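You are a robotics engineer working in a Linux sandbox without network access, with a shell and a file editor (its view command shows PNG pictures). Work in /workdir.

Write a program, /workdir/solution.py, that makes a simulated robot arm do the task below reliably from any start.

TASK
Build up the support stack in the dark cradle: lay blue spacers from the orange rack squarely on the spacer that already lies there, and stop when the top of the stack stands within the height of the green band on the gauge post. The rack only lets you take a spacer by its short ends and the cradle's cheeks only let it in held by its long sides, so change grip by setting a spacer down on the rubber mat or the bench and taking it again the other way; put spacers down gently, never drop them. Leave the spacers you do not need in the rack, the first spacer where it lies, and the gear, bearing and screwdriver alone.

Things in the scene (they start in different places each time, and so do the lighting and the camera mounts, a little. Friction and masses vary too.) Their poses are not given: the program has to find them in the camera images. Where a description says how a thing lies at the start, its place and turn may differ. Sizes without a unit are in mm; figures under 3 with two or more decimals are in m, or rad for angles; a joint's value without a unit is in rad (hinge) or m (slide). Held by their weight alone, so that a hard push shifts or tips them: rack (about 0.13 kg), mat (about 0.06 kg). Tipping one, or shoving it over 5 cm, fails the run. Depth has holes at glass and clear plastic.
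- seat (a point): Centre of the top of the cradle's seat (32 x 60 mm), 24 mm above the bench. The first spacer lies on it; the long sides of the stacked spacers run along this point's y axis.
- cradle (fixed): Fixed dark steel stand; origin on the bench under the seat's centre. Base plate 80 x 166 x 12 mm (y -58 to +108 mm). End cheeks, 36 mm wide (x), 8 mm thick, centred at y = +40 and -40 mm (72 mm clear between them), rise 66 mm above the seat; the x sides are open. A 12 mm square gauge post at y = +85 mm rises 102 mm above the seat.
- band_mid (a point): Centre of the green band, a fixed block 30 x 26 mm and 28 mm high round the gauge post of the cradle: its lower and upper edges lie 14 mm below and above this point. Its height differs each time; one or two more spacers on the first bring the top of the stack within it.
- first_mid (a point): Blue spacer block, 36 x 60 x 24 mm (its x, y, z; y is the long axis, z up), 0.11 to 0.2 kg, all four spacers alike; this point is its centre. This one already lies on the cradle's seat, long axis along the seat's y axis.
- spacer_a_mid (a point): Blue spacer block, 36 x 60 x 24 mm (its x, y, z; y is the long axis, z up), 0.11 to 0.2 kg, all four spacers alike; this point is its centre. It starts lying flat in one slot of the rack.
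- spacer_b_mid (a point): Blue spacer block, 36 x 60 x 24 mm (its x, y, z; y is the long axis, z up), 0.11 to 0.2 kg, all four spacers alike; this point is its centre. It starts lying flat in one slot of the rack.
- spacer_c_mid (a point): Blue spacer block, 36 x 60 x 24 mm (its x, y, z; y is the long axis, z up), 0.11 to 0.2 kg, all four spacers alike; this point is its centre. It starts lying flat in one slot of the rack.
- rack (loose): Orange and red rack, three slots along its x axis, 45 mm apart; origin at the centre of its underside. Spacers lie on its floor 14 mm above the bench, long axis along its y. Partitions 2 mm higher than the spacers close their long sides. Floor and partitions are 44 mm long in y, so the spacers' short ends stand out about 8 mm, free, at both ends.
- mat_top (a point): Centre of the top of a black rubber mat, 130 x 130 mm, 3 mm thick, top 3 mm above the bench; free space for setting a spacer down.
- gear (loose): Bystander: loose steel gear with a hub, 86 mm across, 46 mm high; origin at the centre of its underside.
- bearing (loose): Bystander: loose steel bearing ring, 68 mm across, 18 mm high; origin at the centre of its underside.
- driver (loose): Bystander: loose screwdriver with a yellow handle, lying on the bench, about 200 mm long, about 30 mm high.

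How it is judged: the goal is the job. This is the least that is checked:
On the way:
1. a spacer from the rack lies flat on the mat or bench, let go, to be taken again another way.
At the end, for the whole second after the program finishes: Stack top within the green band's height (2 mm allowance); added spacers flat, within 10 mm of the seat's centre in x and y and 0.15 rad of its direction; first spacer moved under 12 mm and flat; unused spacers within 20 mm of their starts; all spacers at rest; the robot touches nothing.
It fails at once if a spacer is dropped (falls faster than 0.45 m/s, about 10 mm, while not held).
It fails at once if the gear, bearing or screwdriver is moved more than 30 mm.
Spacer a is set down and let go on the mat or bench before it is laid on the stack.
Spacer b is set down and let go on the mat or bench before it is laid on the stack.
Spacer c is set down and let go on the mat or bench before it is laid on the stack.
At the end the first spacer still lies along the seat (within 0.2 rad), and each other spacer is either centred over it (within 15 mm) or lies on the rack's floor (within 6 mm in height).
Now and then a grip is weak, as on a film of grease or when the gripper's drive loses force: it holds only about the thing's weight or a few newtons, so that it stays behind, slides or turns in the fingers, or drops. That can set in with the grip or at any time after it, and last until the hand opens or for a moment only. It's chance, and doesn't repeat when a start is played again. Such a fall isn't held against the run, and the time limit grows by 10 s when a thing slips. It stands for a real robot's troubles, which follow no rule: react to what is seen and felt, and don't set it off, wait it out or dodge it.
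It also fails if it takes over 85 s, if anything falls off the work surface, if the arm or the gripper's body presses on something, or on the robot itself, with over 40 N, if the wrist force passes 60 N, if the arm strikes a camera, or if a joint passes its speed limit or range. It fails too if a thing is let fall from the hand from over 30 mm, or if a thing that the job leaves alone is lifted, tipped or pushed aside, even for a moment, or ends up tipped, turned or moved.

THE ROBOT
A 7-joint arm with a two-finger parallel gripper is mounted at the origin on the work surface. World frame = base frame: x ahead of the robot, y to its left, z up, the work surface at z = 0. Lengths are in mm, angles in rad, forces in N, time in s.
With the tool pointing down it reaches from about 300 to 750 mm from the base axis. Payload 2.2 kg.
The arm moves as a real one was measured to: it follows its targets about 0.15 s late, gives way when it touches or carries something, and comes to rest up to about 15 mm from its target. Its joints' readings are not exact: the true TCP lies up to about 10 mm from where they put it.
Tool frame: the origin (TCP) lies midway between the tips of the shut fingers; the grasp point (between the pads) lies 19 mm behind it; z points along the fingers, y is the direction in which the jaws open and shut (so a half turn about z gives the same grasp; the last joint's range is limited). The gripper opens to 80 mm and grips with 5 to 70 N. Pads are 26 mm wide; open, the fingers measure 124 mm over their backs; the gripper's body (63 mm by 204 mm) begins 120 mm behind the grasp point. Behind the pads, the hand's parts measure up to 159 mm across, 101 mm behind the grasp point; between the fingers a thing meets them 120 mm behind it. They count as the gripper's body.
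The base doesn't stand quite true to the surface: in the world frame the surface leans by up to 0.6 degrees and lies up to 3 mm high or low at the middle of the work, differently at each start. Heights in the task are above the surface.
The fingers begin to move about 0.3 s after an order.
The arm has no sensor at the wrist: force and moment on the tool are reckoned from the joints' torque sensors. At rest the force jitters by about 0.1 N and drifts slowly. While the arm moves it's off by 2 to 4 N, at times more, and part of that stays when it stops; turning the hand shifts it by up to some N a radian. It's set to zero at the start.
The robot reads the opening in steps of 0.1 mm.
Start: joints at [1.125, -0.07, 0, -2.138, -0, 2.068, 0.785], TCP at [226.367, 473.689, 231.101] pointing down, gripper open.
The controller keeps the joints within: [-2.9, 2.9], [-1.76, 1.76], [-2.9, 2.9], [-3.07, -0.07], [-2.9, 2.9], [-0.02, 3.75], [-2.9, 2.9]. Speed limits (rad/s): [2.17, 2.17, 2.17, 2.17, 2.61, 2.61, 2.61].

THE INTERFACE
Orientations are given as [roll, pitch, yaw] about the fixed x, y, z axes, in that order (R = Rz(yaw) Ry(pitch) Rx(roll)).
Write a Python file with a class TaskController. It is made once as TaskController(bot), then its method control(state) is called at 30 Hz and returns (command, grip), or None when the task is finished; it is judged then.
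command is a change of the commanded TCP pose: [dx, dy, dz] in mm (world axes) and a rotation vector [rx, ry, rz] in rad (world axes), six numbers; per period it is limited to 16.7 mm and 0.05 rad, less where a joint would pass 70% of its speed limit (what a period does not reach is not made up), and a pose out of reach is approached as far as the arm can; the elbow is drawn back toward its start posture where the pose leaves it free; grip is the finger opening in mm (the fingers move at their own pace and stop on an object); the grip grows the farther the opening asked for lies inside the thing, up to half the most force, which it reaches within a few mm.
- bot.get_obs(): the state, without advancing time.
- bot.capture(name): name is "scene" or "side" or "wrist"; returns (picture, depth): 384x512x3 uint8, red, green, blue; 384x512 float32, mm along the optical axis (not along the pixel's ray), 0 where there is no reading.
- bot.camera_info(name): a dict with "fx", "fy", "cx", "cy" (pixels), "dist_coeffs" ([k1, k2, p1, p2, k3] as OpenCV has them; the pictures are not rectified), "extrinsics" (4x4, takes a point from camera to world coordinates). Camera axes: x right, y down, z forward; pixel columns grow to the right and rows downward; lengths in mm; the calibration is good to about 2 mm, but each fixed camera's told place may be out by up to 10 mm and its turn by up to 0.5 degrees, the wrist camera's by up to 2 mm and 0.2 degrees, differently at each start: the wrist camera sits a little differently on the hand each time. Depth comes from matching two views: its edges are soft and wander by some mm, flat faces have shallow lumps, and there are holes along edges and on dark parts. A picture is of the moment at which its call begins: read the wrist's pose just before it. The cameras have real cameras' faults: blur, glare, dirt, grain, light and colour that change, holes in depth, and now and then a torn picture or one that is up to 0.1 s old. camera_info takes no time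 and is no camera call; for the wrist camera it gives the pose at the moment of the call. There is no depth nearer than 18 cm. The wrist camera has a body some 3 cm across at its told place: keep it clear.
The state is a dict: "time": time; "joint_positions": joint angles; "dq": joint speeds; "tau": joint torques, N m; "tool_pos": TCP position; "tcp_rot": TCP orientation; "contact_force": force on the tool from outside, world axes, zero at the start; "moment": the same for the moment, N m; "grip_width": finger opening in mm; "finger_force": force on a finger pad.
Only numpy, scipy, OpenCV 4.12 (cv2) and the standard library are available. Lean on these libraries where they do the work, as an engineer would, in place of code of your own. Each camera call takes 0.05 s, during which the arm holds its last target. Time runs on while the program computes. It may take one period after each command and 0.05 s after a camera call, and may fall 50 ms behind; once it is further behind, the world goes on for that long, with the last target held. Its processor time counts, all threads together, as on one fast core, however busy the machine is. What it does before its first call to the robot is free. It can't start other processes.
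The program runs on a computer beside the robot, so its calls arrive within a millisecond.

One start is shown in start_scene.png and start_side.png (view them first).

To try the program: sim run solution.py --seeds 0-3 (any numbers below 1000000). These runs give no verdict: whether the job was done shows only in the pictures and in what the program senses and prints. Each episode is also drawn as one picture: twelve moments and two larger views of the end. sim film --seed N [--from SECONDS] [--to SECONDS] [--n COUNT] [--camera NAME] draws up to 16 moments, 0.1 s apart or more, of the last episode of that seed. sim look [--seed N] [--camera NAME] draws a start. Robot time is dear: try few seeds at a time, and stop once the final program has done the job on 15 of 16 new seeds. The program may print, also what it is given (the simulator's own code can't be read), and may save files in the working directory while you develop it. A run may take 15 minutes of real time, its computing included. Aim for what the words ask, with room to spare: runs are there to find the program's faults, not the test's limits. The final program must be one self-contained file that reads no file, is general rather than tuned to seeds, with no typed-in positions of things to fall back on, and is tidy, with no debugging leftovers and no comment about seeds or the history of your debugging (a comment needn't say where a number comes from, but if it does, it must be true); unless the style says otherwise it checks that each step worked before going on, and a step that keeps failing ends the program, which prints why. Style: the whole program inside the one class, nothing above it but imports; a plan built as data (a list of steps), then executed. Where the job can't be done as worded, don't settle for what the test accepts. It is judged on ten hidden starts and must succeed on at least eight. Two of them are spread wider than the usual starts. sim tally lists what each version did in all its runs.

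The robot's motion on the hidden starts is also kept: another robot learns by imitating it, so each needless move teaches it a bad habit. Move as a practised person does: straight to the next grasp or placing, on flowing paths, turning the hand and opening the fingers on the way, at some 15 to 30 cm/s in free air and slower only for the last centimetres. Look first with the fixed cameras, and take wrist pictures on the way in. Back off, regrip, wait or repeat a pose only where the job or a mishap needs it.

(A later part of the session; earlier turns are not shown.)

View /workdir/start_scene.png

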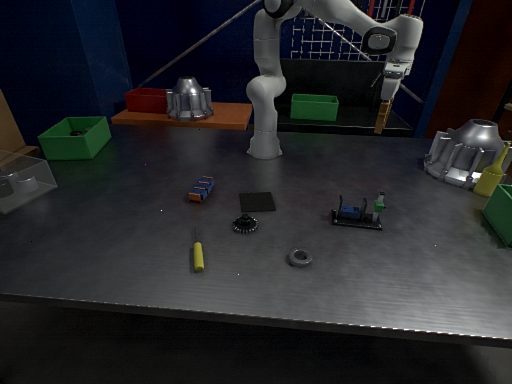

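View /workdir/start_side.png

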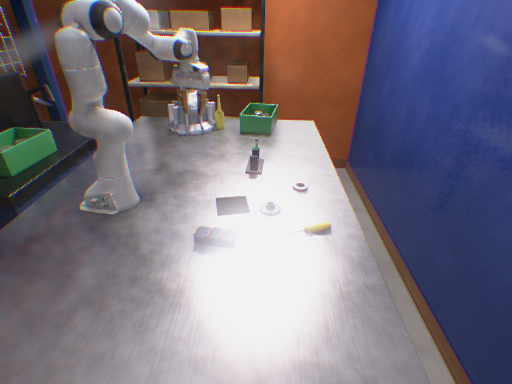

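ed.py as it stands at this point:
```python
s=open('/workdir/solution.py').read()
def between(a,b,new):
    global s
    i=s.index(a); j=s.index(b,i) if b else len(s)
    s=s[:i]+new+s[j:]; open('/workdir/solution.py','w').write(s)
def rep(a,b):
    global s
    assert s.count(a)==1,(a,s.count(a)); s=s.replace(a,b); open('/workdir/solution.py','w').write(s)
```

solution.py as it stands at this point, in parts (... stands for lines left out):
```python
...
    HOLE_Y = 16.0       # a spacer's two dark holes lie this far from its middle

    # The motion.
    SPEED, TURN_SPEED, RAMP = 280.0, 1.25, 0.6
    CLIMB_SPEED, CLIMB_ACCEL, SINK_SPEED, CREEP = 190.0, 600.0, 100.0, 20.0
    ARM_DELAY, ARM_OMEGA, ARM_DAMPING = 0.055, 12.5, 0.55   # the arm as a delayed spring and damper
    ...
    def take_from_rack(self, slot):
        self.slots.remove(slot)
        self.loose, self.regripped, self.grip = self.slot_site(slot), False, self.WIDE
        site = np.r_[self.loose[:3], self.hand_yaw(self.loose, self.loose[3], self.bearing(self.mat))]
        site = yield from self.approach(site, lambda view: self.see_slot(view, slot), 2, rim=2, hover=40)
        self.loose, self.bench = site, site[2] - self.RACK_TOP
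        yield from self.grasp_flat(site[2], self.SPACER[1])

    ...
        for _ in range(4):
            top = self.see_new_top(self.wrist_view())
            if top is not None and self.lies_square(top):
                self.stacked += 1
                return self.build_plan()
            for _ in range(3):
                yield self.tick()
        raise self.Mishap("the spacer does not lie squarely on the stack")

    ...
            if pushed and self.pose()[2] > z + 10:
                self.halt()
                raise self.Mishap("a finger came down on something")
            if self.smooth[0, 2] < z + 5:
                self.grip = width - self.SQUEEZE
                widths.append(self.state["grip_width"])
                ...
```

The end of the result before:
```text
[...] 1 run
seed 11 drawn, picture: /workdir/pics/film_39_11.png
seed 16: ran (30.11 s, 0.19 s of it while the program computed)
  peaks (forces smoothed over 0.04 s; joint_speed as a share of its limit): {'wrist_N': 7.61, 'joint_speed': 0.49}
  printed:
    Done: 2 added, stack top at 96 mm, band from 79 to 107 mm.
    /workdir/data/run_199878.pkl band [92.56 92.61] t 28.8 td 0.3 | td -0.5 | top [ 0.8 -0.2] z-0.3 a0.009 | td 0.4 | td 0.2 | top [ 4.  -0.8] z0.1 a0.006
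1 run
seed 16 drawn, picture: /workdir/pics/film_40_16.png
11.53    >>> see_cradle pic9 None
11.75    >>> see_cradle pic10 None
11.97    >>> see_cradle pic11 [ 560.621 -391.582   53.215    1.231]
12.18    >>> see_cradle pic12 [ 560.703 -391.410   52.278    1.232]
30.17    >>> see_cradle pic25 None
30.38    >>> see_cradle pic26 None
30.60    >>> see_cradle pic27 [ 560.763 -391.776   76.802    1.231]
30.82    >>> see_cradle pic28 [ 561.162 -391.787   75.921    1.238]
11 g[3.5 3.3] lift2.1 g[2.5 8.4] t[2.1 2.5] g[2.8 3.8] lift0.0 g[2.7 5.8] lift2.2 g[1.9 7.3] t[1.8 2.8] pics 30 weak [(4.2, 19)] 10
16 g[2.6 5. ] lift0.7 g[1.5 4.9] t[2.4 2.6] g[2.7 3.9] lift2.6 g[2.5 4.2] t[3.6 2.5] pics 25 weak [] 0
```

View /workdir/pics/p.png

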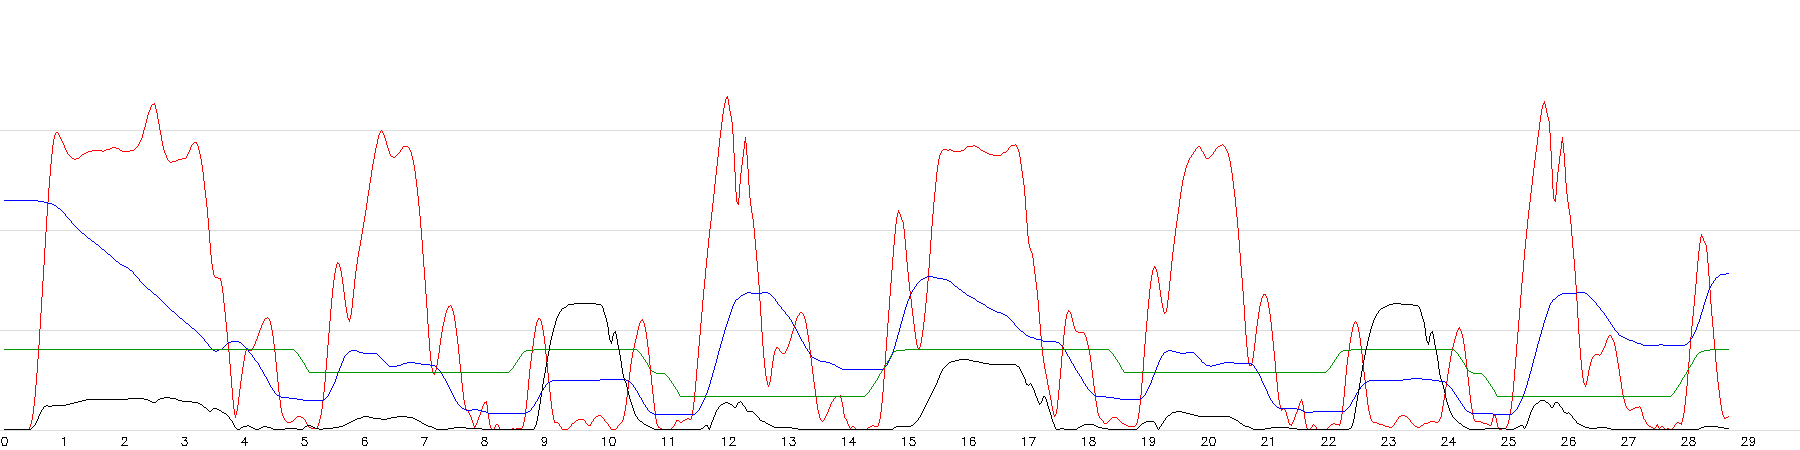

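```bash
cd /workdir; python3 - <<'EOF'
from ed import *
rep('''        site = np.r_[self.loose[:3], self.hand_yaw(self.loose, self.loose[3], self.bearing(self.mat))]
''','''        site = np.r_[self.loose[:3], self.hand_yaw(self.loose, self.loose[3], self.bearing(self.mat))]
        site[2] += 12       # headroom until the wrist camera has measured the height
''')
rep('self.smooth[0, 2] < z + 5','self.smooth[0, 2] < z + 13')
rep('280.0, 1.25, 0.6','265.0, 1.25, 0.6')
rep('''                self.stacked += 1
''','''                self.stacked += 1
                print(f"Spacer {self.stacked} lies {np.linalg.norm(self.to_local(self.cradle, top)):.1f} mm and "
                      f"{abs(self.wrap(top[3] - self.cradle[3])):.2f} rad off the seat.")
''')
EOF
awk 'length>120{print FILENAME":"FNR": "length}' solution.py; sed -n 1,400p solution.py
```

```bash
cd /workdir; sed -n '401,$p' solution.py | head -c 29500
```

```text
solution.py:38: 121
solution.py:569: 125
solution.py:703: 123
solution.py:711: 124
solution.py:747: 124
from collections import Counter, deque
from itertools import product

import cv2
import numpy as np
from scipy import optimize, spatial
from scipy.spatial.transform import Rotation


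class TaskController:
    """Stacks spacers from the rack in the cradle, changing grip on the mat, up to the green band.

    The plan is a list of (step name, arguments). A step is a generator that yields one command per
    period and raises Mishap when its check fails; the plan is then mended from what is seen.
    Units are mm, rad, N and s. A "site" is [x, y, z, yaw] of the middle of a level face, whose y
    axis is the spacer's long one. A hand pose is [x, y, z, yaw, pitch, roll], upright at 0, 0.
    """

    class Mishap(Exception):
        """A step did not do what it should."""

    # The things. Boxes are [centre, half size], faces are [x, y, half x, half y].
    SPACER = np.array([36.0, 60.0, 24.0])
    SLOT_PITCH, RACK_TOP, MAT_TOP = 45.0, 38.0, 3.0
    PLATE_TOP, FIRST_TOP, CHEEK_TOP, POST_TOP, POST_Y, BAND_HALF = 12.0, 48.0, 90.0, 126.0, 85.0, 14.0
    CRADLE_BOXES = np.array([[0, 25, 6, 40, 83, 6], [0, 0, 30, 18, 30, 18], [0, 40, 45, 18, 4, 45],
                             [0, -40, 45, 18, 4, 45], [0, 85, 63, 6, 6, 63], [0, 85, 106, 15, 13, 14]], float)
    RACK_BOXES = np.array([[0, 0, 20, 70, 22, 20], [0, 0, 26, 63, 30, 12]], float)
    SPACER_FACE, PLATE_FACE, CHEEK_FACES = [(0, 0, 18, 30)], [(0, 25, 40, 83)], [(0, 40, 18, 4), (0, -40, 18, 4)]
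    HOLE_Y = 16.0       # a spacer's two dark holes lie this far from its middle

    # The motion.
    SPEED, TURN_SPEED, RAMP = 265.0, 1.25, 0.6
    CLIMB_SPEED, CLIMB_ACCEL, SINK_SPEED, CREEP = 190.0, 600.0, 100.0, 20.0
    ARM_DELAY, ARM_OMEGA, ARM_DAMPING = 0.055, 12.5, 0.55   # the arm as a delayed spring and damper
    # Each joint's length, offset and twist (in quarter turns); the last offset reaches the TCP.
    LINKS = np.array([(0, 333, 0), (0, 0, -1), (0, 316, 1), (82.5, 0, 1), (-82.5, 384, -1), (0, 0, 1), (88, 312.3, 1)])
    LIMITS = np.array([(-2.9, 2.9), (-1.76, 1.76), (-2.9, 2.9), (-3.07, -0.07), (-2.9, 2.9), (-0.02, 3.75), (-2.9, 2.9)])
    # How far each joint trails that model: by its speed, by its acceleration, and by the joints' friction.
    JOINT_LAG = np.array([-27, 31, 13, 24, 29, 50, 41]) / 1000
    JOINT_INERTIA = np.array([0, 3.7, 0, 0, 0, 0, 0]) / 1000
    JOINT_FRICTION = np.diag([0, 0, 0, 0, 5, 0, 4]) / 1000
    JOINT_FRICTION[1::2, 1::2] = np.array([[8.4, 3.7, 3.0], [4.0, 3.5, 5.6], [4.7, 2.0, 6.3]]) / 1000
    TIP_GAP = 5.0       # fingertips above the underside of a held spacer
    TOUCH_FORCE, JAM_FORCE, FIRM_GRIP = 3.5, 9.0, 15.0
    WIDE, NARROW, SQUEEZE = 80.0, 56.0, 12.0
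    MAX_TRIES = 4

    def __init__(self, bot):
        cv2.setNumThreads(1)
        self.bot = bot
        self.rays = {camera: self.pixel_rays(camera) for camera in ("scene", "side", "wrist")}
        self.state = bot.get_obs()
        roll, pitch, yaw = self.state["tcp_rot"]
        start = np.r_[self.state["tool_pos"], yaw, pitch, self.wrap(roll)]
        self.goal, self.ref = start.copy(), start.copy()    # end of the path and the present point on it
        self.glides = []                                    # overlapping level moves and turns under way
        self.climb, self.sink_limit = 0.0, self.CLIMB_SPEED
        self.smooth = np.array([start, np.zeros(6)])        # the rounded path: pose and speed
        self.model = self.smooth.copy()                     # an ideal arm under the commands sent
        self.commanded = start.copy()
        self.sent = deque([(self.state["time"], start)], maxlen=24)
        self.rub = np.zeros(7)                              # which way each joint last moved, -1 to 1
        self.clock = self.state["time"]
        self.trim = np.zeros(6)                             # offset that makes up for what the model lacks
        self.trimming = np.ones(6, bool)
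        self.grip, self.held_width, self.holes = self.WIDE, None, None
        self.offset = np.zeros(2)                           # the held spacer's middle, ahead and left of the TCP
        self.seating = (0.0, self.TIP_GAP)                  # hand pitch and height that lay the held spacer flat
        self.bench = 0.0                                    # bench height as the joints read it
        self.loose, self.regripped = None, False            # the spacer being worked on
        self.stacked, self.band_readings = 0, []
        self.script = self.execute()

    def control(self, state):
        self.state = state
        return next(self.script, None)

    # ------------------------------------------------------------------ plan

    FROM_MAT = [("take_by_long_sides",), ("lay_on_stack",), ("check_stack",)]
    VIA_MAT = [("set_on_mat",)] + FROM_MAT

    def build_plan(self):
        """The steps for every spacer that is still to go on the stack."""
        layers = (self.band - self.FIRST_TOP) / self.SPACER[2]
        if self.stacked == 1 and not self.band_readings and abs(layers - 1.5) < 0.35:
            return [("read_gauge",)]
        plan = []
        for slot in self.slots[:max((1 if layers < 1.5 else 2) - self.stacked, 0)]:
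            plan += [("take_from_rack", slot)] + self.VIA_MAT
        return plan + [("settle",)]

    def mend_plan(self, failed, rest):
        """Stops the hand and says how to go on after a step has failed."""
        if failed[0] in ("survey", "read_gauge"):
            return [failed] + rest
        self.glides, self.goal = [], self.ref.copy()
        if self.climb < 0:
            self.halt()
        return list(self.VIA_MAT) if self.held_width else [("find_stray",)]

    def execute(self):
        """Runs the plan. A step may return a new plan for the rest of the job."""
        plan, failures = [("survey",)], Counter()
        while plan:
            step = name, *args = plan.pop(0)
            try:
                plan = (yield from getattr(self, name)(*args)) or plan
            except self.Mishap as mishap:
                print(f"{self.state['time']:.1f} s, {name}: {mishap}")
                failures[name, self.stacked] += 1
                if failures[name, self.stacked] >= self.MAX_TRIES:
                    print(f"Giving up: {name} has failed {self.MAX_TRIES} times.")
                    return
                plan = self.mend_plan(step, plan)
        print(f"Done: {self.stacked} added, stack top at {self.stack_height():.0f} mm, "
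              f"band from {self.band - self.BAND_HALF:.0f} to {self.band + self.BAND_HALF:.0f} mm.")

    # ----------------------------------------------------------------- steps

    def survey(self):
        """Finds rack, cradle, band and mat with the fixed cameras."""
        found, raised = {}, []
        for camera in ("scene", "side"):
            view = self.fixed_view(camera)
            found = {**self.find_cradle(view), **self.find_rack(view), **self.find_mat(view), **found}
            height = cv2.medianBlur(view["height"], 3)
            raised.append(view["cloud"][(height > 12) & (view["height"] > 12) & (view["height"] < 135)][::2])
            missing = {"cradle", "rack", "mat"} - set(found)
            if not missing:
                break
        yield self.tick()
        if missing:
            raise self.Mishap("cannot find the " + ", ".join(sorted(missing)))
        self.cradle, self.rack, self.mat, self.band = (found[k] for k in ("cradle", "rack", "mat", "band"))
        points = np.vstack(raised)
        on_cradle = (np.abs(self.to_local(self.cradle, points) - (0, 25)) < (45, 95)).all(1)
        self.obstacles = np.vstack([points[~on_cradle], self.cradle_points()])
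        self.slots = sorted((-1, 0, 1), key=lambda k: np.linalg.norm((self.slot_site(k) - self.mat)[:2]))
        return self.build_plan()

    def take_from_rack(self, slot):
        self.slots.remove(slot)
        self.loose, self.regripped, self.grip = self.slot_site(slot), False, self.WIDE
        site = np.r_[self.loose[:3], self.hand_yaw(self.loose, self.loose[3], self.bearing(self.mat))]
        site[2] += 12       # headroom until the wrist camera has measured the height
        site = yield from self.approach(site, lambda view: self.see_slot(view, slot), 2, rim=2, hover=40)
        self.loose, self.bench = site, site[2] - self.RACK_TOP
        yield from self.grasp_flat(site[2], self.SPACER[1])

    def set_on_mat(self):
        pitch, height = self.seating
        site = np.r_[self.mat[:2], self.bench + self.MAT_TOP, self.mat_yaw(pitch)]
        site = yield from self.approach(site, lambda view: self.see_mat(view, site), 1, rim=height + 14, hover=50,
                                        tolerance=14, pitch=pitch)
        self.bench = site[2] - self.MAT_TOP
        yield from self.touch_down(site[2] + height - 8 * abs(pitch))     # heights are less sure with a tilted hand
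        self.loose = site + (0, 0, self.SPACER[2], np.pi / 2 * (self.held_width < 48))
        yield from self.release()

    def take_by_long_sides(self):
        if self.pose()[2] > self.loose[2] + 20:
            self.grip = self.NARROW
        site = np.r_[self.loose[:3], self.hand_yaw(self.loose, self.loose[3] + np.pi / 2, self.cradle_yaw())]
        site = yield from self.approach(site, self.see_loose, 2, rim=0, hover=12, opening=self.NARROW)
        self.loose, self.regripped = site - (0, 0, 0, np.pi / 2), True
        yield from self.grasp_flat(site[2], self.SPACER[0])
        self.holes = self.see_holes(self.wrist_view())      # None if it has turned over in a fall
        self.offset = self.to_local(self.pose(), self.loose) if self.holes is None else self.holes.mean(0)

    def lay_on_stack(self):
        if not self.stacked:
            self.cradle[2] = self.bench
        rim = self.CHEEK_TOP - self.stack_height() + self.seating[1]
        site = np.r_[self.stack_site()[:3], self.cradle_yaw()]
        site = yield from self.approach(site, self.see_cradle, 3, rim=rim, hover=rim + 44, tolerance=3)
        early = yield from self.touch_down(site[2] + self.seating[1])
        if early > 4.5 and self.see_new_top(self.wrist_view()) is None:
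            raise self.Mishap(f"the spacer met something {early:.0f} mm above the stack")
        self.loose = self.stack_site()
        yield from self.release()

    def check_stack(self):
        """Draws the hand up out of the cradle and looks at the new top of the stack on the way."""
        self.trimming[:] = True
        self.goal[2] = max(self.goal[2], self.cradle[2] + self.POST_TOP + 24)
        while self.pose()[2] < self.stack_site()[2] + self.SPACER[2] + 8:
            yield self.tick()
        for _ in range(4):
            top = self.see_new_top(self.wrist_view())
            if top is not None and self.lies_square(top):
                self.stacked += 1
                print(f"Spacer {self.stacked} lies {np.linalg.norm(self.to_local(self.cradle, top)):.1f} mm and "
                      f"{abs(self.wrap(top[3] - self.cradle[3])):.2f} rad off the seat.")
                return self.build_plan()
            for _ in range(3):
                yield self.tick()
        raise self.Mishap("the spacer does not lie squarely on the stack")

    def read_gauge(self):
        """Looks at the band from above; needed only if it was missed on the way in and the count is in doubt."""
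        yield from self.look_down_on(self.shifted(self.cradle, 0, self.POST_Y) + (0, 0, self.CHEEK_TOP, 0))
        self.read_band(self.wrist_view())
        if not self.band_readings:
            raise self.Mishap("the band's height cannot be read")
        return self.build_plan()

    def settle(self):
        """Lets the move under way come to its end."""
        while self.glides or np.linalg.norm((self.goal - self.smooth[0])[:3]) > 1:
            yield self.tick()

    def find_stray(self):
        """Finds the spacer that got away and plans on from the way it lies."""
        self.trimming[:] = True
        self.goal[2] = max(self.ref[2], self.ahead(self.goal)[1].max(initial=self.bench + 40) + 24)
        yield from self.release(self.WIDE)
        yield from self.settle()
        view = self.wrist_view()
        box = self.see_stray(view)
        if box is None:
            points = self.stray_points(view, self.bench, 4)
            for camera in ("scene", "side"):
                if points is None:
                    points = self.stray_points(self.fixed_view(camera), 0, 14)
            place = self.loose if points is None else np.median(points, 0)
            yield from self.look_down_on(place)
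            view = self.wrist_view()
            box = self.see_stray(view)
        if box is None:
            raise self.Mishap("the spacer is not to be seen")
        centre, axes = box
        self.loose = np.r_[centre + (0, 0, self.SPACER[2] / 2), np.arctan2(axes[1, 0], axes[0, 0])]
        if abs(axes[2, 2]) > np.cos(0.12):
            if abs(self.loose[2] - self.SPACER[2] - self.stack_site()[2]) < 5 and self.lies_square(self.loose):
                return [("check_stack",)]
            for slot in {-1, 0, 1} - set(self.slots):
                if np.linalg.norm((self.slot_site(slot) - self.loose)[:3]) < 12:
                    self.slots.insert(0, slot)
                    return [("take_from_rack", slot)] + self.VIA_MAT
            self.regripped |= self.loose[2] < self.bench + self.SPACER[2] + 8
        pose, width, seating = self.choose_grasp(view, centre, axes)
        if self.regripped and width == self.SPACER[0] and np.abs([*pose[4:], seating[0]]).max() < 0.12:
            return list(self.FROM_MAT)
        return [("take_stray", pose, width, seating)] + self.VIA_MAT

    def take_stray(self, pose, width, seating):
        """Takes a spacer that is tipped or hemmed in, moving in along the fingers."""
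        self.grip = min(width + 20, self.WIDE)
        before = pose - np.r_[45 * self.attitude(pose).as_matrix()[:, 2], 0, 0, 0]
        yield from self.move_to(before)
        for share in np.linspace(0, 1, 24):
            self.goal = before + share * (pose - before)
            yield self.tick()
        yield from self.grasp(pose[2], width)
        self.seating = seating

    # ------------------------------------------------------------ manoeuvres

    def approach(self, site, see, pictures, rim, hover, tolerance=4.5, opening=None, pitch=0.0):
        """Flies in one arc to just over a site, correcting it from wrist pictures on the way in.

        Here the site's yaw is the hand's, and `see` gives the site from a picture. The hand stays
        `hover` over it until two pictures agree, and `rim` over it until it is lined up.
        """
        length = max(np.linalg.norm((site - self.ref[:4])[:2]), 1.0)
        slope = max(max(self.ref[2], self.goal[2]) - site[2] - hover, 0) / length
        self.set_off(np.r_[site, pitch, 0])
        arrival = self.state["time"] + self.time_to_go()
        sightings, sure, next_look = [], False, arrival - 0.04 - 0.215 * pictures
        while self.state["time"] < arrival + (3.0 if sure else 1.6):
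            if not sure and self.state["time"] > next_look and self.pose()[2] > site[2] + rim:
                next_look = self.state["time"] + 0.2
                seen = see(self.wrist_view())
                if seen is not None:
                    site = np.r_[seen[:3], site[3] + self.wrap(seen[3] - site[3])]
                    sure = pictures == 1 or self.state["time"] > arrival - 0.3 and any(
                        (np.abs(site - other) < (2.5, 2.5, 2.5, 0.06)).all() for other in sightings[-2:])
                    sightings.append(site)
                    self.correct(np.r_[site, pitch, 0])
            distance = np.linalg.norm((self.goal - self.ref)[:2])
            miss = self.goal - self.pose()
            miss = np.hypot(np.linalg.norm(miss[:2]), 40 * np.linalg.norm(miss[3:]))
            if sure and miss < tolerance and distance < tolerance / 4:
                return site
            if sure and opening and miss < 12:
                self.grip = opening
            self.goal[2] = site[2] + hover + slope * min(distance, length)
            if distance > 25:
                self.goal[2] = max(self.goal[2], self.ahead(self.goal)[1].max(initial=0) + 24)
            elif sure:
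                self.goal[2] = site[2] + min(rim + 4 + 0.6 * miss, hover)
            yield self.tick()
        raise self.Mishap("the hand does not line up" if sure else "the wrist camera does not find the place")

    def move_to(self, pose):
        """Goes over whatever is in the way to a pose, and stops there."""
        self.goal[2] = max(pose[2], self.ahead(pose)[1].max(initial=self.bench + 60) + 24)
        self.set_off(pose)
        while self.time_to_go() > 0.2:
            yield self.tick()
        self.goal[2] = pose[2]
        yield from self.settle()

    def look_down_on(self, place):
        """Brings the wrist camera over a place, so that the fingers hide nothing of it."""
        yaw = np.clip(self.goal[3], self.bearing(place) - 1.6, self.bearing(place) + 1.6)
        pose = np.r_[self.shifted(np.r_[place[:3], yaw], -65, 0), 0, 0]
        pose[2] = max(place[2] + 60, self.ahead(pose)[1].max(initial=0) + 24)
        yield from self.move_to(pose)

    def grasp(self, z, width):
        """Sinks to z and shuts the fingers, ordering them early since they start late."""
        self.goal[2], self.sink_limit, self.holes = z, self.SINK_SPEED, None
        calm, widths = self.state["contact_force"][2], []
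        while len(widths) < 36:
            yield self.tick()
            if self.state["finger_force"] > 2:
                self.trimming[:] = False
            pushed = self.state["contact_force"][2] - calm > self.JAM_FORCE
            if pushed and self.pose()[2] > z + 10:
                self.halt()
                raise self.Mishap("a finger came down on something")
            if self.smooth[0, 2] < z + 13:
                self.grip = width - self.SQUEEZE
                widths.append(self.state["grip_width"])
                if len(widths) > 2 and np.ptp(widths[-2:]) < 0.4 and self.state["finger_force"] > self.FIRM_GRIP:
                    break
        self.sink_limit = self.CLIMB_SPEED
        if abs(self.state["grip_width"] + 1 - width) > 4:
            raise self.Mishap(f"the fingers shut to {self.state['grip_width']:.0f} mm, not {width:.0f}")
        if self.state["finger_force"] < self.FIRM_GRIP:
            raise self.Mishap(f"the grip is weak ({self.state['finger_force']:.0f} N)")
        self.held_width = self.state["grip_width"]

    def grasp_flat(self, top, width):
        underside = top - self.SPACER[2]
        yield from self.grasp(underside + self.TIP_GAP, width)
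        self.seating = (0.0, self.pose()[2] - underside)

    def touch_down(self, z):
        """Lowers the held spacer until it rests. Returns how far above z the hand stopped."""
        early = yield from self.lower(z, self.SINK_SPEED)
        if early > 4.5:     # the force reading can mislead at speed, so feel again slowly
            early = yield from self.lower(z, self.CREEP)
        return early

    def lower(self, z, speed):
        """Sinks, creeping near z, until something pushes back. Returns the height above z.

        In a slippery grip the spacer slides up instead of pushing back, so the force asked for
        fades once the hand is below z.
        """
        self.trimming[:] = True
        self.goal[2] = z - 12
        forces, push, height = [], 0.0, np.inf
        while height > -3.5 and push < self.TOUCH_FORCE * np.interp(height, (-2, 0, 3, 6), (0.35, 1, 1, 1.6)):
            if self.smooth[0, 2] < z - 11.99:
                raise self.Mishap("the spacer cannot be brought down to rest")
            braking = np.sqrt(self.CREEP ** 2 + self.CLIMB_ACCEL * max(self.ref[2] - z - 6, 0))
            self.sink_limit = min(braking, speed)
            self.trimming[2] = height > 3
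            yield self.tick()
            height = self.pose()[2] - z
            forces.append(self.state["contact_force"][2])
            if len(forces) > 5:
                push = min(forces[-2:]) - np.median(forces[-20:-4])
        self.halt()
        return height

    def release(self, gap=3):
        """Opens the fingers wide, waiting only until they have moved by `gap`."""
        width, ordered = self.state["grip_width"], self.state["time"]
        self.held_width, self.grip = None, self.WIDE
        while self.state["grip_width"] < min(width + gap, self.WIDE - 3):
            if self.state["time"] > ordered + 2:
                raise self.Mishap("the fingers do not open")
            yield self.tick()

    # ---------------------------------------------------------------- motion

    def pose(self):
        roll, pitch, yaw = self.state["tcp_rot"]
        return np.r_[self.state["tool_pos"], self.ref[3] + self.wrap(yaw - self.ref[3]), pitch, self.wrap(roll)]

    @staticmethod
    def attitude(pose):
        return Rotation.from_euler("xyz", [np.pi + pose[5], pose[4], pose[3]])

    def ahead(self, target):
        """Distance along the way and height of whatever stands near the way to the target."""
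        way = (target - self.ref)[:2]
        length = max(np.linalg.norm(way), 1e-6)
        offsets = self.obstacles[:, :2] - self.ref[:2]
        along = np.clip(offsets @ way / length, 0, length)
        aside = np.linalg.norm(offsets - np.outer(along, way / length), axis=1)
        near = aside < 65
        return np.maximum(along[near] - np.sqrt(65 ** 2 - aside[near] ** 2), 0), self.obstacles[near, 2] + self.bench
```

```text
    def set_off(self, target):
        """Starts the level part of a move, just late enough for the hand to climb over what is in the way.

        The hand turns only while it is upright, since a tilted wrist soon meets its limits.
        """
        self.trimming[:] = True
        tilted_now, tilted_then = (np.abs(pose[4:]).max() > 0.3 for pose in (self.goal, target))
        if tilted_now:
            self.glide(np.r_[self.goal[:4], 0, 0], 1.3, 0.5, 0.3)
        via = np.r_[target[:4], 0, 0] if tilted_then else target
        change = via - self.goal
        length = np.linalg.norm(change[:2])
        cruise = max(length / self.SPEED, np.linalg.norm(change[3:]) / self.TURN_SPEED, 0.03)
        ramp = min(self.RAMP, np.sqrt(cruise * self.RAMP))
        delay = 0.25 if self.held_width else 0.1
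        if length > 25:
            along, height = self.ahead(target)
            rise = height + 8 - self.ref[2]
            late = rise / self.CLIMB_SPEED + 0.1 - along * cruise / length - np.minimum(along / 150, ramp / 3)
            delay = late[rise > 0].max(initial=0)
        self.glide(via, cruise + ramp, ramp, max(delay, 1.1 * tilted_now))
        if tilted_then:
            self.glide(target, 1.5, 0.5, max(self.time_to_go() - 0.3, 0))

    def correct(self, target):
        """Bends the move under way to a slightly different end."""
        change = target - self.goal
        size = np.linalg.norm(change[:2]) + 100 * abs(change[3])
        duration = max(self.time_to_go(), 0.1 * np.sqrt(size), 0.1)
        self.glide(target, duration, duration / 2, 0)

    def glide(self, target, duration, ramp, delay):
        change = target - self.goal
        change[2] = 0
        self.goal += change
        self.glides.append(dict(change=change, duration=duration, ramp=ramp, clock=-delay))

    def time_to_go(self):
        return max((g["duration"] - g["clock"] for g in self.glides), default=0.0)

    def halt(self):
        """Ends a descent about where the arm is, and stops trimming so as not to fight the contact."""
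        self.goal[2] = self.ref[2] = max(self.ref[2], self.pose()[2] - 2)
        self.climb, self.sink_limit = 0.0, self.CLIMB_SPEED
        self.trimming[:] = False

    @staticmethod
    def progress(duration, ramp, clock, **_):
        """Share of the way done at a steady speed with cosine ramps."""
        def ramped(t):
            u = np.clip(t, 0, ramp)
            return (u - ramp / np.pi * np.sin(np.pi * u / ramp)) / 2 + max(t - ramp, 0)
        return (ramped(clock) - ramped(clock - duration + ramp)) / (duration - ramp)

    def advance_path(self, dt):
        """Moves on along the glides, and up or down toward the goal's height."""
        gap = self.goal[2] - self.ref[2]
        speed = np.copysign(min(np.sqrt(1.6 * self.CLIMB_ACCEL * abs(gap)), abs(gap) / 0.04), gap)
        speed = np.clip(speed, -self.sink_limit, self.CLIMB_SPEED)
        self.climb += np.clip(speed - self.climb, -self.CLIMB_ACCEL * dt, self.CLIMB_ACCEL * dt)
        z = self.ref[2] + self.climb * dt
        for glide in self.glides:
            glide["clock"] += dt
        self.glides = [g for g in self.glides if g["clock"] < g["duration"]]
        self.ref = self.goal - sum(g["change"] * (1 - self.progress(**g)) for g in self.glides)
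        self.ref[2] = z

    @staticmethod
    def spring(body, target, omega, damping, dt):
        """Steps a [pose, speed] that is sprung to a target, and returns its acceleration."""
        acceleration = omega ** 2 * (target - body[0]) - 2 * damping * omega * body[1]
        body[1] += acceleration * dt
        body[0] += body[1] * dt
        return acceleration

    def trail(self, speed, acceleration, dt):
        """How far the joints' friction and uneven lag will hold the hand back from its path."""
        jacobian = self.kinematics(self.state["joint_positions"])[2]
        c, s = np.cos(self.ref[3]), np.sin(self.ref[3])
        jacobian[3:] = np.array([[0, 0, 1], [-s, c, 0], [c, s, 0]]) @ jacobian[3:]     # yaw, pitch and roll rates
        rates, gains = np.array([speed, acceleration]) @ np.linalg.pinv(jacobian).T
        self.rub += (np.sign(rates) - self.rub) * (1 - np.exp(-np.abs(rates) * dt / 0.016))
        behind = self.JOINT_LAG * rates + self.JOINT_INERTIA * gains + self.JOINT_FRICTION @ self.rub
        return jacobian @ np.clip(behind, -0.08, 0.08)

    def tick(self):
        """Advances the path and returns the command that keeps the arm on it without swinging."""
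        if self.held_width and self.state["grip_width"] < self.held_width - 3.5:
            self.held_width = None
            raise self.Mishap("the spacer slipped out of the fingers")
        now = self.state["time"]
        elapsed = np.clip(now - self.clock, 0.01, 0.2)
        count = int(np.ceil(elapsed / 0.012))
        dt, self.clock = elapsed / count, now
        times, poses = map(np.array, zip(*self.sent))
        for moment in now - self.ARM_DELAY - dt * np.arange(count, 0, -1):
            self.advance_path(dt)
            acceleration = self.spring(self.smooth, self.ref, 16.0, 1.0, dt)
            felt = [np.interp(moment, times, column) for column in poses.T]
            self.spring(self.model, felt, self.ARM_OMEGA, self.ARM_DAMPING, dt)

        self.trim += self.trimming * (1 - np.exp(-elapsed / 0.17)) * (self.model[0] - self.pose() - self.trim)
        self.trim = np.clip(self.trim, *np.outer((-1, 1), np.repeat([25, 0.2], 3)))
        trail = self.trail(self.smooth[1], acceleration, elapsed)
        lead = 2 * self.ARM_DAMPING / self.ARM_OMEGA * self.smooth[1] + acceleration / self.ARM_OMEGA ** 2

        step = self.smooth[0] + lead + trail + self.trim - self.commanded
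        step[:3] /= max(1, np.linalg.norm(step[:3]) / 15)
        step[3:] /= max(1, np.linalg.norm(step[3:]) / 0.049)
        turn = self.attitude(self.commanded + step) * self.attitude(self.commanded).inv()
        self.commanded += step
        self.sent.extend([(now + 1e-3, poses[-1]), (now + 1 / 30, self.commanded - trail)])
        return np.r_[step[:3], turn.as_rotvec()], self.grip

    # -------------------------------------------------------------- geometry

    @staticmethod
    def wrap(angle):
        """The smallest angle that differs from this one by half turns."""
        return (angle + np.pi / 2) % np.pi - np.pi / 2

    @staticmethod
    def turn(angle):
        return np.array([[np.cos(angle), -np.sin(angle)], [np.sin(angle), np.cos(angle)]])

    def to_local(self, site, points):
        return (points[..., :2] - site[:2]) @ self.turn(site[3])

    def shifted(self, site, x, y):
        return site + np.r_[self.turn(site[3]) @ (x, y), 0, 0]

    def slot_site(self, slot):
        return self.shifted(self.rack, slot * self.SLOT_PITCH, 0)

    def stack_height(self):
        return self.FIRST_TOP + self.stacked * self.SPACER[2]

    def stack_site(self):
        return self.cradle + (0, 0, self.stack_height(), 0)

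    def cradle_points(self):
        """Points on the top faces of the cradle's parts, with their heights above the bench."""
        points = []
        for x, y, z, half_x, half_y, half_z in self.CRADLE_BOXES:
            grid = np.mgrid[x - half_x:x + half_x + 1:4, y - half_y:y + half_y + 1:4].reshape(2, -1).T
            points.append(np.c_[grid @ self.turn(self.cradle[3]).T + self.cradle[:2], np.full(len(grid), z + half_z)])
        return np.vstack(points)

    def lies_square(self, top):
        return np.abs(self.to_local(self.cradle, top)).max() < 6.5 and abs(self.wrap(top[3] - self.cradle[3])) < 0.1

    @staticmethod
    def bearing(place):
        return np.arctan2(place[1], place[0])

    def hand_yaw(self, place, yaw, liked):
        """Of the hand yaws half a turn apart, the one nearest `liked` that the last joint allows."""
        turns = self.wrap(yaw - self.bearing(place)) + np.pi * np.arange(-1, 2)
        options = self.bearing(place) + turns[(turns > -1.9) & (turns < 2.6)]
        return options[np.abs(options - liked).argmin()]

    def cradle_yaw(self):
        """Hand yaw at the cradle, with the wrist camera leading on the way from the mat if it can."""
        return self.hand_yaw(self.cradle, self.cradle[3] + np.pi / 2, self.bearing(self.cradle - self.mat))

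    def mat_yaw(self, pitch):
        """Hand yaw for setting a spacer down, such that the change of grip leads on toward the cradle."""
        if abs(pitch) > 0.3:
            poses = [np.r_[self.mat[:2], 30, self.bearing(self.mat) + turn, pitch, 0] for turn in np.arange(-1.5, 2.5, 0.25)]
            return min(poses, key=lambda p: self.strain(p) + 9 * self.body_hits(p) + 0.02 * abs(p[3] - self.goal[3]))[3]
        if self.held_width < 48:
            return self.hand_yaw(self.mat, self.goal[3], self.goal[3])
        spare = self.cradle_yaw() - self.goal[3]
        quarter = np.copysign(np.pi / 2, spare)
        halfway = np.clip(self.goal[3] + spare / 2, self.bearing(self.mat) - 0.95, self.bearing(self.mat) + 1.6)
        return halfway - quarter / 2

    def kinematics(self, joints):
        """TCP position, tool frame and Jacobian for the given joint angles."""
        frame, origin, axes, origins = np.eye(3), np.zeros(3), [], []
        turns = Rotation.from_euler("XZ", np.c_[self.LINKS[:, 2] * np.pi / 2, joints]).as_matrix()
        for (length, offset, _), turn in zip(self.LINKS, turns):
            origin = origin + length * frame[:, 0]
            frame = frame @ turn
            origin = origin + offset * frame[:, 2]
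            axes.append(frame[:, 2])
            origins.append(origin)
        frame = np.c_[frame[:, :2] @ self.turn(-np.pi / 4), frame[:, 2]]
        return origin, frame, np.c_[np.cross(axes, origin - np.array(origins)), axes].T

    def strain(self, pose):
        """How near a pose takes the joints to their limits: about 1 at a limit, infinite if out of reach."""
        joints = np.array([self.bearing(pose), 0.3, 0, -2.1, 0, 2.4, np.pi / 4 + self.bearing(pose) - pose[3]])
        for _ in range(12):
            position, frame, jacobian = self.kinematics(joints)
            miss = np.r_[pose[:3] - position, (self.attitude(pose) * Rotation.from_matrix(frame.T)).as_rotvec()]
            if np.abs(miss).max() < 0.1:
                return np.abs((2 * joints - self.LIMITS.sum(1)) / np.ptp(self.LIMITS, axis=1)).max() ** 8
            step = np.linalg.pinv(jacobian) @ miss
            joints += step / max(1, np.abs(step).max() / 0.4)
        return np.inf

    def body_hits(self, pose):
        """Whether the gripper's body or the camera would meet the cradle in this pose."""
        x, y, z = ((self.cradle_points() + (0, 0, self.bench) - pose[:3]) @ self.attitude(pose).as_matrix()).T
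        body = (np.abs(x) < 45) & (np.abs(y) < np.where(z < -130, 115, 90)) & (z < -112)
        return np.any(body | (np.abs(x - 30) < 90) & (np.abs(y) < 65) & (z < -155))

    def choose_grasp(self, view, centre, axes):
        """The best free grasp of a spacer lying anyhow: hand pose, width, and the seating that lays it flat."""
        points = view["cloud"][::2, ::2].reshape(-1, 3)
        points = points[(points[:, 2] > self.bench + 7) & (points[:, 2] < view["hand"][2] - 8)]
        points = np.vstack([points, self.cradle_points() + (0, 0, self.bench)])
        points = points[(np.abs((points - centre) @ axes) > self.SPACER / 2 + 5).any(1)]
        near = points[np.linalg.norm(points - centre, axis=1) < 110]
        options = []
        for k, sign, lean in product((0, 1, 2), (1, -1), (0, -0.4, 0.4, -0.8, 0.8)):
            jaws, width = sign * axes[:, k], self.SPACER[k]
            if abs(jaws[2]) > 0.65:
                continue
            down = jaws[2] * jaws - (0, 0, 1)
            fingers = Rotation.from_rotvec(lean * jaws).apply(down / np.linalg.norm(down))
            frame = np.c_[np.cross(jaws, fingers), jaws, fingers]
            roll, pitch, yaw = Rotation.from_matrix(frame).as_euler("xyz")
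            turn = np.angle(np.exp(1j * (yaw - self.bearing(centre))))
            upright = axes[:, 2 if k < 2 else 0] @ frame
            laying_pitch = self.wrap(np.arctan2(upright[0], upright[2]))
            if abs(laying_pitch) > 0.9 or not -1.9 < turn < 2.6:
                continue
            reach = min((9 - 13 * abs(np.sin(laying_pitch))) / np.cos(laying_pitch), 7)
            pose = np.r_[centre + reach * fingers, self.bearing(centre) + turn, pitch, self.wrap(roll)]
            x, y, z = ((near - pose[:3]) @ frame).T
            hits = np.sum((np.abs(x) < 16) & (z < 2) & (np.abs(y) < min(width + 20, self.WIDE) / 2 + 5 - 0.25 * z))
            if hits < 25 and not self.body_hits(pose) and self.strain(pose) < 0.75:
                tilts = abs(lean) + abs(jaws[2]) + 0.8 * abs(laying_pitch)
                cost = (0, 0.3, 4)[k] + tilts + 0.2 * hits + 0.05 * abs(pose[3] - self.goal[3])
                height = self.SPACER[2 if k < 2 else 0] / 2 - reach * np.cos(laying_pitch)
                options.append((cost, pose, width, (laying_pitch, height)))
        if not options:
            raise self.Mishap("there is no room for the fingers round the spacer")
        return min(options, key=lambda option: option[0])[1:]

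    # --------------------------------------------------------------- cameras

    def pixel_rays(self, camera):
        info = self.bot.camera_info(camera)
        matrix = np.array([[info["fx"], 0, info["cx"]], [0, info["fy"], info["cy"]], [0, 0, 1]])
        x, y = cv2.initInverseRectificationMap(matrix, np.asarray(info["dist_coeffs"], float),
                                               np.eye(3), np.eye(3), (512, 384), cv2.CV_32FC1)
        return np.dstack([x, y, np.ones_like(x)])

    def capture(self, camera):
        shot = self.bot.capture(camera)
        self.state = self.bot.get_obs()
        return shot

    @staticmethod
    def project(info, points):
        """Pixels of a grid of world points (cv2.projectPoints is too slow for grids)."""
        pose = info["extrinsics"]
        seen = ((points - pose[:3, 3]) @ pose[:3, :3]).astype(np.float32)
        x, y = (seen[..., k] / np.maximum(seen[..., 2], 1) for k in (0, 1))
        k1, k2, p1, p2, k3 = map(float, info["dist_coeffs"])
        r2 = np.minimum(x * x + y * y, 1.5)
        k = 1 + r2 * (k1 + r2 * (k2 + r2 * k3)) + 2 * (p1 * y + p2 * x)
        return np.stack([info["fx"] * (x * k + p2 * r2) + info["cx"],
                         info["fy"] * (y * k + p1 * r2) + info["cy"]], -1).astype(np.float32)

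    @staticmethod
    def tints(picture, bench):
        """How red, green and blue each pixel is, with the bench's colour taken as grey."""
        grey = np.median(picture[::4, ::4][bench[::4, ::4]], 0) + 1 if bench[::4, ::4].any() else np.ones(3)
        r, g, b = (c * float(grey.mean() / k) for c, k in
                   zip(cv2.split(cv2.GaussianBlur(picture.astype(np.float32), (3, 3), 0.7)), grey))
        scale = np.maximum(np.maximum(r, g), b) + 10
        return dict(red=(r - np.maximum(g, b)) / scale, green=(g - np.maximum(r, b)) / scale,
                    blue=(b - np.maximum(r, g)) / scale, light=(r + g + b) / 3)

    @staticmethod
    def blobs(mask, least):
        """Masks of the largest patches, the largest first."""
        count, labels = cv2.connectedComponents(cv2.dilate(mask.astype(np.uint8), np.ones((3, 3), np.uint8)))
        sizes = np.bincount(labels[mask], minlength=count)
        return [mask & (labels == k) for k in np.argsort(-sizes)[:8] if sizes[k] >= least]

    # --------------------------------------------------------- fixed cameras

    def fixed_view(self, camera):
        """Median of three pictures, with heights taken from the bench's own plane."""
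        shots = [self.capture(camera) for _ in range(3)]
        picture, depth = (np.clip(a, np.minimum(b, c), np.maximum(b, c)) for a, b, c in zip(*shots))
        info = self.bot.camera_info(camera)
        cloud = cv2.transform(self.rays[camera] * depth[..., None], info["extrinsics"][:3])
        x, y, z = cv2.split(cloud)
        area = (depth > 0) & (np.hypot(x, y) > 220) & (np.hypot(x, y) < 900) & (x > 150) & (np.abs(y) < 680)
        flat = cloud[area & (np.abs(z) < 35)][::5].astype(float)
        basis, keep = np.c_[flat[:, :2], np.ones(len(flat))], np.ones(len(flat), bool)
        for tolerance in (10, 5, 4, 4):
            plane = np.linalg.lstsq(basis[keep], flat[keep, 2], rcond=None)[0]
            keep = np.abs(basis @ plane - flat[:, 2]) < tolerance
        cloud[..., 2] -= plane[0] * x + plane[1] * y + plane[2]
        height = cloud[..., 2] * area
        return dict(info=info, cloud=cloud, height=height, plane=plane, **self.tints(picture, area & (np.abs(height) < 4)))

    def fit_boxes(self, points, boxes, site):
        """Slides a model made of boxes onto points. Returns its site and the share of points on it."""
        def distance(p):
            local = np.c_[(points[:, :2] - p[:2]) @ self.turn(p[2]), points[:, 2]]
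            out = np.abs(local[:, None] - boxes[:, :3]) - boxes[:, 3:]
            return (np.linalg.norm(np.maximum(out, 0), axis=2) + np.minimum(out.max(2), 0)).min(1)
        fit = optimize.least_squares(distance, site[[0, 1, 3]], loss="cauchy", f_scale=4, x_scale=[1, 1, 0.02], max_nfev=20)
        return np.insert(fit.x, 2, site[2]), np.mean(np.abs(fit.fun) < 7)

    def find_cradle(self, view):
        """The cradle is a blue patch with a green one at the post's distance."""
        cloud, height = view["cloud"], view["height"]
        bands = self.blobs((height > 50) & (height < 125) & (view["green"] > 0.12), 6)
        pairs = []
        for spacer in self.blobs((height > 18) & (height < 58) & (view["blue"] > 0.1), 12):
            for band in bands:
                seat, post = np.median(cloud[spacer], 0), np.median(cloud[band], 0)
                dx, dy = (post - seat)[:2]
                if abs(np.hypot(dx, dy) - self.POST_Y) < 28:
                    site = np.r_[seat[:2], 0, np.arctan2(-dx, dy)].astype(float)
                    points = cloud[(height > 16) & (height < 130)]
                    points = points[(np.abs(self.to_local(site, points) - (0, 25)) < (40, 90)).all(1)]
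                    boxes = self.CRADLE_BOXES.copy()
                    boxes[-1, 2] = post[2]
                    site, share = self.fit_boxes(points, boxes, site)
                    if share > 0.6:
                        middle = float(post[2]) - 5     # the band's top face is among its points
                        pairs.append((share * len(points), dict(cradle=site, band=middle)))
        return max(pairs, key=lambda pair: pair[0], default=(0, {}))[1]

    def find_rack(self, view):
        """The rack is a low patch that is both blue and orange."""
        low = (view["height"] > 18) & (view["height"] < 58)
        blue, orange = view["blue"] > 0.1, view["red"] > 0.15
        patches = [(min(orange[b].sum(), blue[b].sum()), b) for b in self.blobs(low & (blue | orange), 40)]
        score, patch = max(patches, key=lambda p: p[0], default=(0, None))
        if score < 6:
            return {}
        points = view["cloud"][patch][:, :2]
        axis = np.linalg.eigh(np.cov(points.T))[1][:, 1]
        site = np.r_[np.median(points, 0), self.RACK_TOP, np.arctan2(axis[1], axis[0])]
        points = view["cloud"][low]
        site, share = self.fit_boxes(points[(np.abs(self.to_local(site, points)) < (95, 45)).all(1)], self.RACK_BOXES, site)
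        return dict(rack=site) if share > 0.6 else {}

    def find_mat(self, view):
        """The mat is a flat square darker than the bench along all four sides."""
        cell = 5.0
        x, y = np.mgrid[150:900:cell, -650:650:cell]
        a, b, c = view["plane"]
        pixels = self.project(view["info"], np.dstack([x, y, a * x + b * y + c + self.MAT_TOP]))
        shade = np.log(cv2.remap(view["light"], pixels, None, cv2.INTER_LINEAR) + 8)
        raised = cv2.remap((view["height"] > 9).astype(np.float32), pixels, None, cv2.INTER_NEAREST)
        allowed = (cv2.blur(raised, (21, 21)) < 0.25) & (np.hypot(x, y) > 280) & (np.hypot(x, y) < 800)
        offsets = np.dstack(np.mgrid[-22:23, -22:23]) * cell
        best, found = 0.12, {}
        for yaw in np.arange(0, np.pi / 2, np.pi / 16):
            u, v = np.moveaxis(offsets @ self.turn(yaw), 2, 0)
            steps = []
            for out, along in ((u, v), (-u, v), (v, u), (-v, u)):
                outer, inner = ((np.abs(along) < 58) & (np.abs(out - middle) < 8) for middle in (74, 56))
                steps.append(cv2.filter2D(shade, -1, (outer / outer.sum() - inner / inner.sum()).astype(np.float32)))
            score = (np.min(steps, 0) + np.mean(steps, 0)) / 2 * allowed
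            k = np.unravel_index(score.argmax(), score.shape)
            if score[k] > best:
                best, found = score[k], dict(mat=np.array([x[k], y[k], self.MAT_TOP, yaw]))
        return found

    # ---------------------------------------------------------- wrist camera

    def wrist_view(self):
        """A wrist picture with its points in the world; their height is NaN where there is no depth."""
        self.state = self.bot.get_obs()
        hand, info = self.pose(), self.bot.camera_info("wrist")
        picture, depth = self.capture("wrist")
        depth = np.where(depth > 0, depth, np.float32(np.nan))
        cloud = cv2.transform(self.rays["wrist"] * depth[..., None], info["extrinsics"][:3])
        height = cloud[..., 2].copy()
        bench = (height < self.bench + 14) & (picture[..., 1] > 40) & (picture[..., 1] < 235)
        return dict(info=info, hand=hand, cloud=cloud, height=height, **self.tints(picture, bench))

    def top_view(self, view, site, radius, *layers):
        """Layers of a picture, redrawn at 1 mm a cell on the level plane through a site."""
        cells = np.dstack(np.mgrid[-radius:radius, -radius:radius]) + 0.5
        points = np.dstack([cells @ self.turn(site[3]).T + site[:2], np.full(cells.shape[:2], site[2])])
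        pixels = self.project(view["info"], points)
        pixels[np.hypot(cells[..., 0], cells[..., 1]) > radius] = -9
        return [cv2.remap(view[k], pixels, None, cv2.INTER_NEAREST, borderValue=np.nan) for k in layers]

    def match(self, layers, site, reach, least):
        """Shifts and turns a site so that its faces cover the most evidence; None if that is little or vague.

        A layer is (evidence, faces): a top view that is 1 on the faces, -1 off them and 0 where hidden.
        """
        shifts, yaws = np.arange(-reach, reach + 1), np.linspace(-0.2, 0.2, 17)
        score = np.zeros((len(yaws), len(shifts), len(shifts)))
        for evidence, faces in layers:
            size = len(evidence)
            for k, yaw in enumerate(yaws):
                spin = cv2.getRotationMatrix2D(((size - 1) / 2,) * 2, -np.degrees(yaw), 1)
                sums = cv2.integral(cv2.warpAffine(evidence.astype(np.float32), spin, (size, size)))
                for x, y, half_x, half_y in faces:
                    x0, x1, y0, y1 = (np.clip(size // 2 + int(edge) + shifts, 0, size)
                                      for edge in (x - half_x, x + half_x, y - half_y, y + half_y))
                    strips = sums[x1] - sums[x0]
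                    score[k] += strips[:, y1] - strips[:, y0]
        weight = np.exp((score - score.max()) / 15)
        weight /= weight.sum()
        shares = np.array([weight.sum((0, 2)), weight.sum((0, 1))])
        shift = shares @ shifts
        if score.max() < least or (shares @ shifts ** 2 - shift ** 2).max() > 2.0 ** 2:
            return None
        return self.shifted(site + (0, 0, 0, weight.sum((1, 2)) @ yaws), *shift)

    @staticmethod
    def level(heights, near, within):
        """The commonest height near the given one, or None if too few points have it."""
        heights = heights[np.abs(heights - near) < within]
        if len(heights) < 40:
            return None
        counts, edges = np.histogram(heights, np.arange(near - within, near + within + 1))
        peak = edges[np.convolve(counts, [1, 2, 1], "same").argmax()] + 0.5
        return float(np.median(heights[np.abs(heights - peak) < 2.5]))

    def see_spacer(self, view, site, reach, faces=SPACER_FACE):
        """The site of the top of a spacer, or of a row of them, that lies flat near the given site."""
        height, blue, red = self.top_view(view, site, 25 + reach, "height", "blue", "red")
        z = self.level(height[red < 0.03], site[2], 17)
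        if z is None:
            return None
        tint = max(np.median(blue[(red < 0.03) & (np.abs(height - z) < 3)]), 0.12)
        site = np.r_[site[:2], z, site[3]]
        radius = int(38 + reach + max(abs(face[0]) for face in faces))
        height, blue, red = self.top_view(view, site, radius, "height", "blue", "red")
        on = np.where(np.isnan(height), blue > 0.65 * tint, (np.abs(height - z) < 3.5) & (red < 0.03))
        fingers = cv2.dilate(((red > 0.1) & ~(height < z + 4)).astype(np.uint8), np.ones((5, 5), np.uint8)) > 0
        off = (height < z - 3.5) | (~fingers & np.where(np.isnan(height), blue < 0.65 * tint, red > 0.1))
        return self.match([(1.0 * on - off, faces)], site, reach, 0.7 * len(faces) * self.SPACER[0] * self.SPACER[1])

    def see_slot(self, view, slot):
        row = [(k * self.SLOT_PITCH, 0, 18, 30) for k in self.slots + [slot]]
        rack = self.see_spacer(view, self.rack, 30, row)
        if rack is not None:
            self.rack = rack
        return self.see_spacer(view, self.slot_site(slot), 18)

    def see_mat(self, view, site):
        """The site with the mat's height as seen; black rubber may give no depth, which leaves it as it is."""
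        z = self.level(self.top_view(view, site, 60, "height")[0], site[2], 16)
        return site if z is None else np.r_[site[:2], z, site[3]]

    def see_loose(self, view):
        top = self.see_spacer(view, self.loose, 16)
        return None if top is None or abs(top[2] - self.loose[2]) > 7 else top + (0, 0, 0, np.pi / 2)

    def see_new_top(self, view):
        site = self.stack_site() + (0, 0, self.SPACER[2], 0)
        top = self.see_spacer(view, site, 14)
        return None if top is None or abs(top[2] - site[2]) > 4 else top

    def see_holes(self, view):
        """Where the holes of a spacer held by its long sides lie, ahead and to the left of the TCP."""
        cells = np.dstack(np.mgrid[-34:34:0.5, -15:15:0.5])
        local = np.dstack([cells * (1, -1), np.full(cells.shape[:2], self.seating[1] - self.SPACER[2])])
        points = local @ self.attitude(view["hand"]).as_matrix().T + view["hand"][:3]
        blue = cv2.remap(view["blue"], self.project(view["info"], points), None, cv2.INTER_LINEAR)
        blue = cv2.GaussianBlur(blue, (0, 0), 2)
        ring = cv2.circle(np.zeros((29, 29), np.uint8), (14, 14), 14, 1)
        dents = cv2.erode(blue, ring, borderValue=0) - blue
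        holes = []
        for x in (self.HOLE_Y, -self.HOLE_Y):
            dent = dents * (np.abs(cells - (x, 0)) < (10, 7)).all(2)
            if dent.max() < 0.05:
                return None
            weight = np.maximum(dent - dent.max() / 2, 0)
            holes.append(np.tensordot(weight, cells, 2) / weight.sum())
        return np.array(holes) if (np.abs(holes[0] - holes[1] - (2 * self.HOLE_Y, 0)) < (6, 2)).all() else None

    def grip_has_slid(self, view):
        holes = self.see_holes(view)
        return holes is not None and np.abs(holes - self.holes).max() > 2.5

    def see_cradle(self, view):
        """The hand's site over the stack, from the outlines of the stack's top, the cheeks and the base plate."""
        if self.holes is not None and self.grip_has_slid(view) and self.grip_has_slid(self.wrist_view()):
            raise self.Mishap("the spacer has moved in the fingers")
        self.read_band(view)
        site = self.cradle.copy()
        points = view["cloud"][view["height"] > site[2] + 30]
        heights = points[(np.abs(self.to_local(site, points)) < (45, 60)).all(1), 2]
        bench = self.level(np.r_[heights - self.stack_height(), heights - self.CHEEK_TOP], site[2], 12)
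        if bench is None:
            return None
        site[2] = bench
        layers = []
        for top, faces in ((self.PLATE_TOP, self.PLATE_FACE), (self.stack_height(), self.SPACER_FACE),
                           (self.CHEEK_TOP, self.CHEEK_FACES)):
            above = self.top_view(view, site + (0, 0, top, 0), 92, "height")[0] - bench - top
            layers.append((1.0 * (np.abs(above) < 4.5) - (above < -4.5), faces))
        site = self.match(layers, site, 30, 1500)
        if site is None:
            return None
        self.cradle, self.bench = site, bench
        yaw = self.goal[3] + self.wrap(site[3] + np.pi / 2 - self.goal[3])
        return self.shifted(np.r_[self.stack_site()[:3], yaw], *-self.offset)

    def read_band(self, view):
        """Measures the band's top face against the base plate round the post, if both are in view."""
        raised = view["height"] > self.cradle[2] + 4
        points, green = view["cloud"][raised], view["green"][raised] > 0.1
        local = self.to_local(self.cradle, points)
        green &= (np.abs(local - (0, self.POST_Y)) < 40).all(1) & (points[:, 2] > self.cradle[2] + 45)
        top = self.level(points[green, 2], self.cradle[2] + self.band + self.BAND_HALF, 18)
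        if top is None or local[green & (np.abs(points[:, 2] - top) < 2.5)].std(0).min() < 6:
            return      # no more than a side or a strip of it has dep
```

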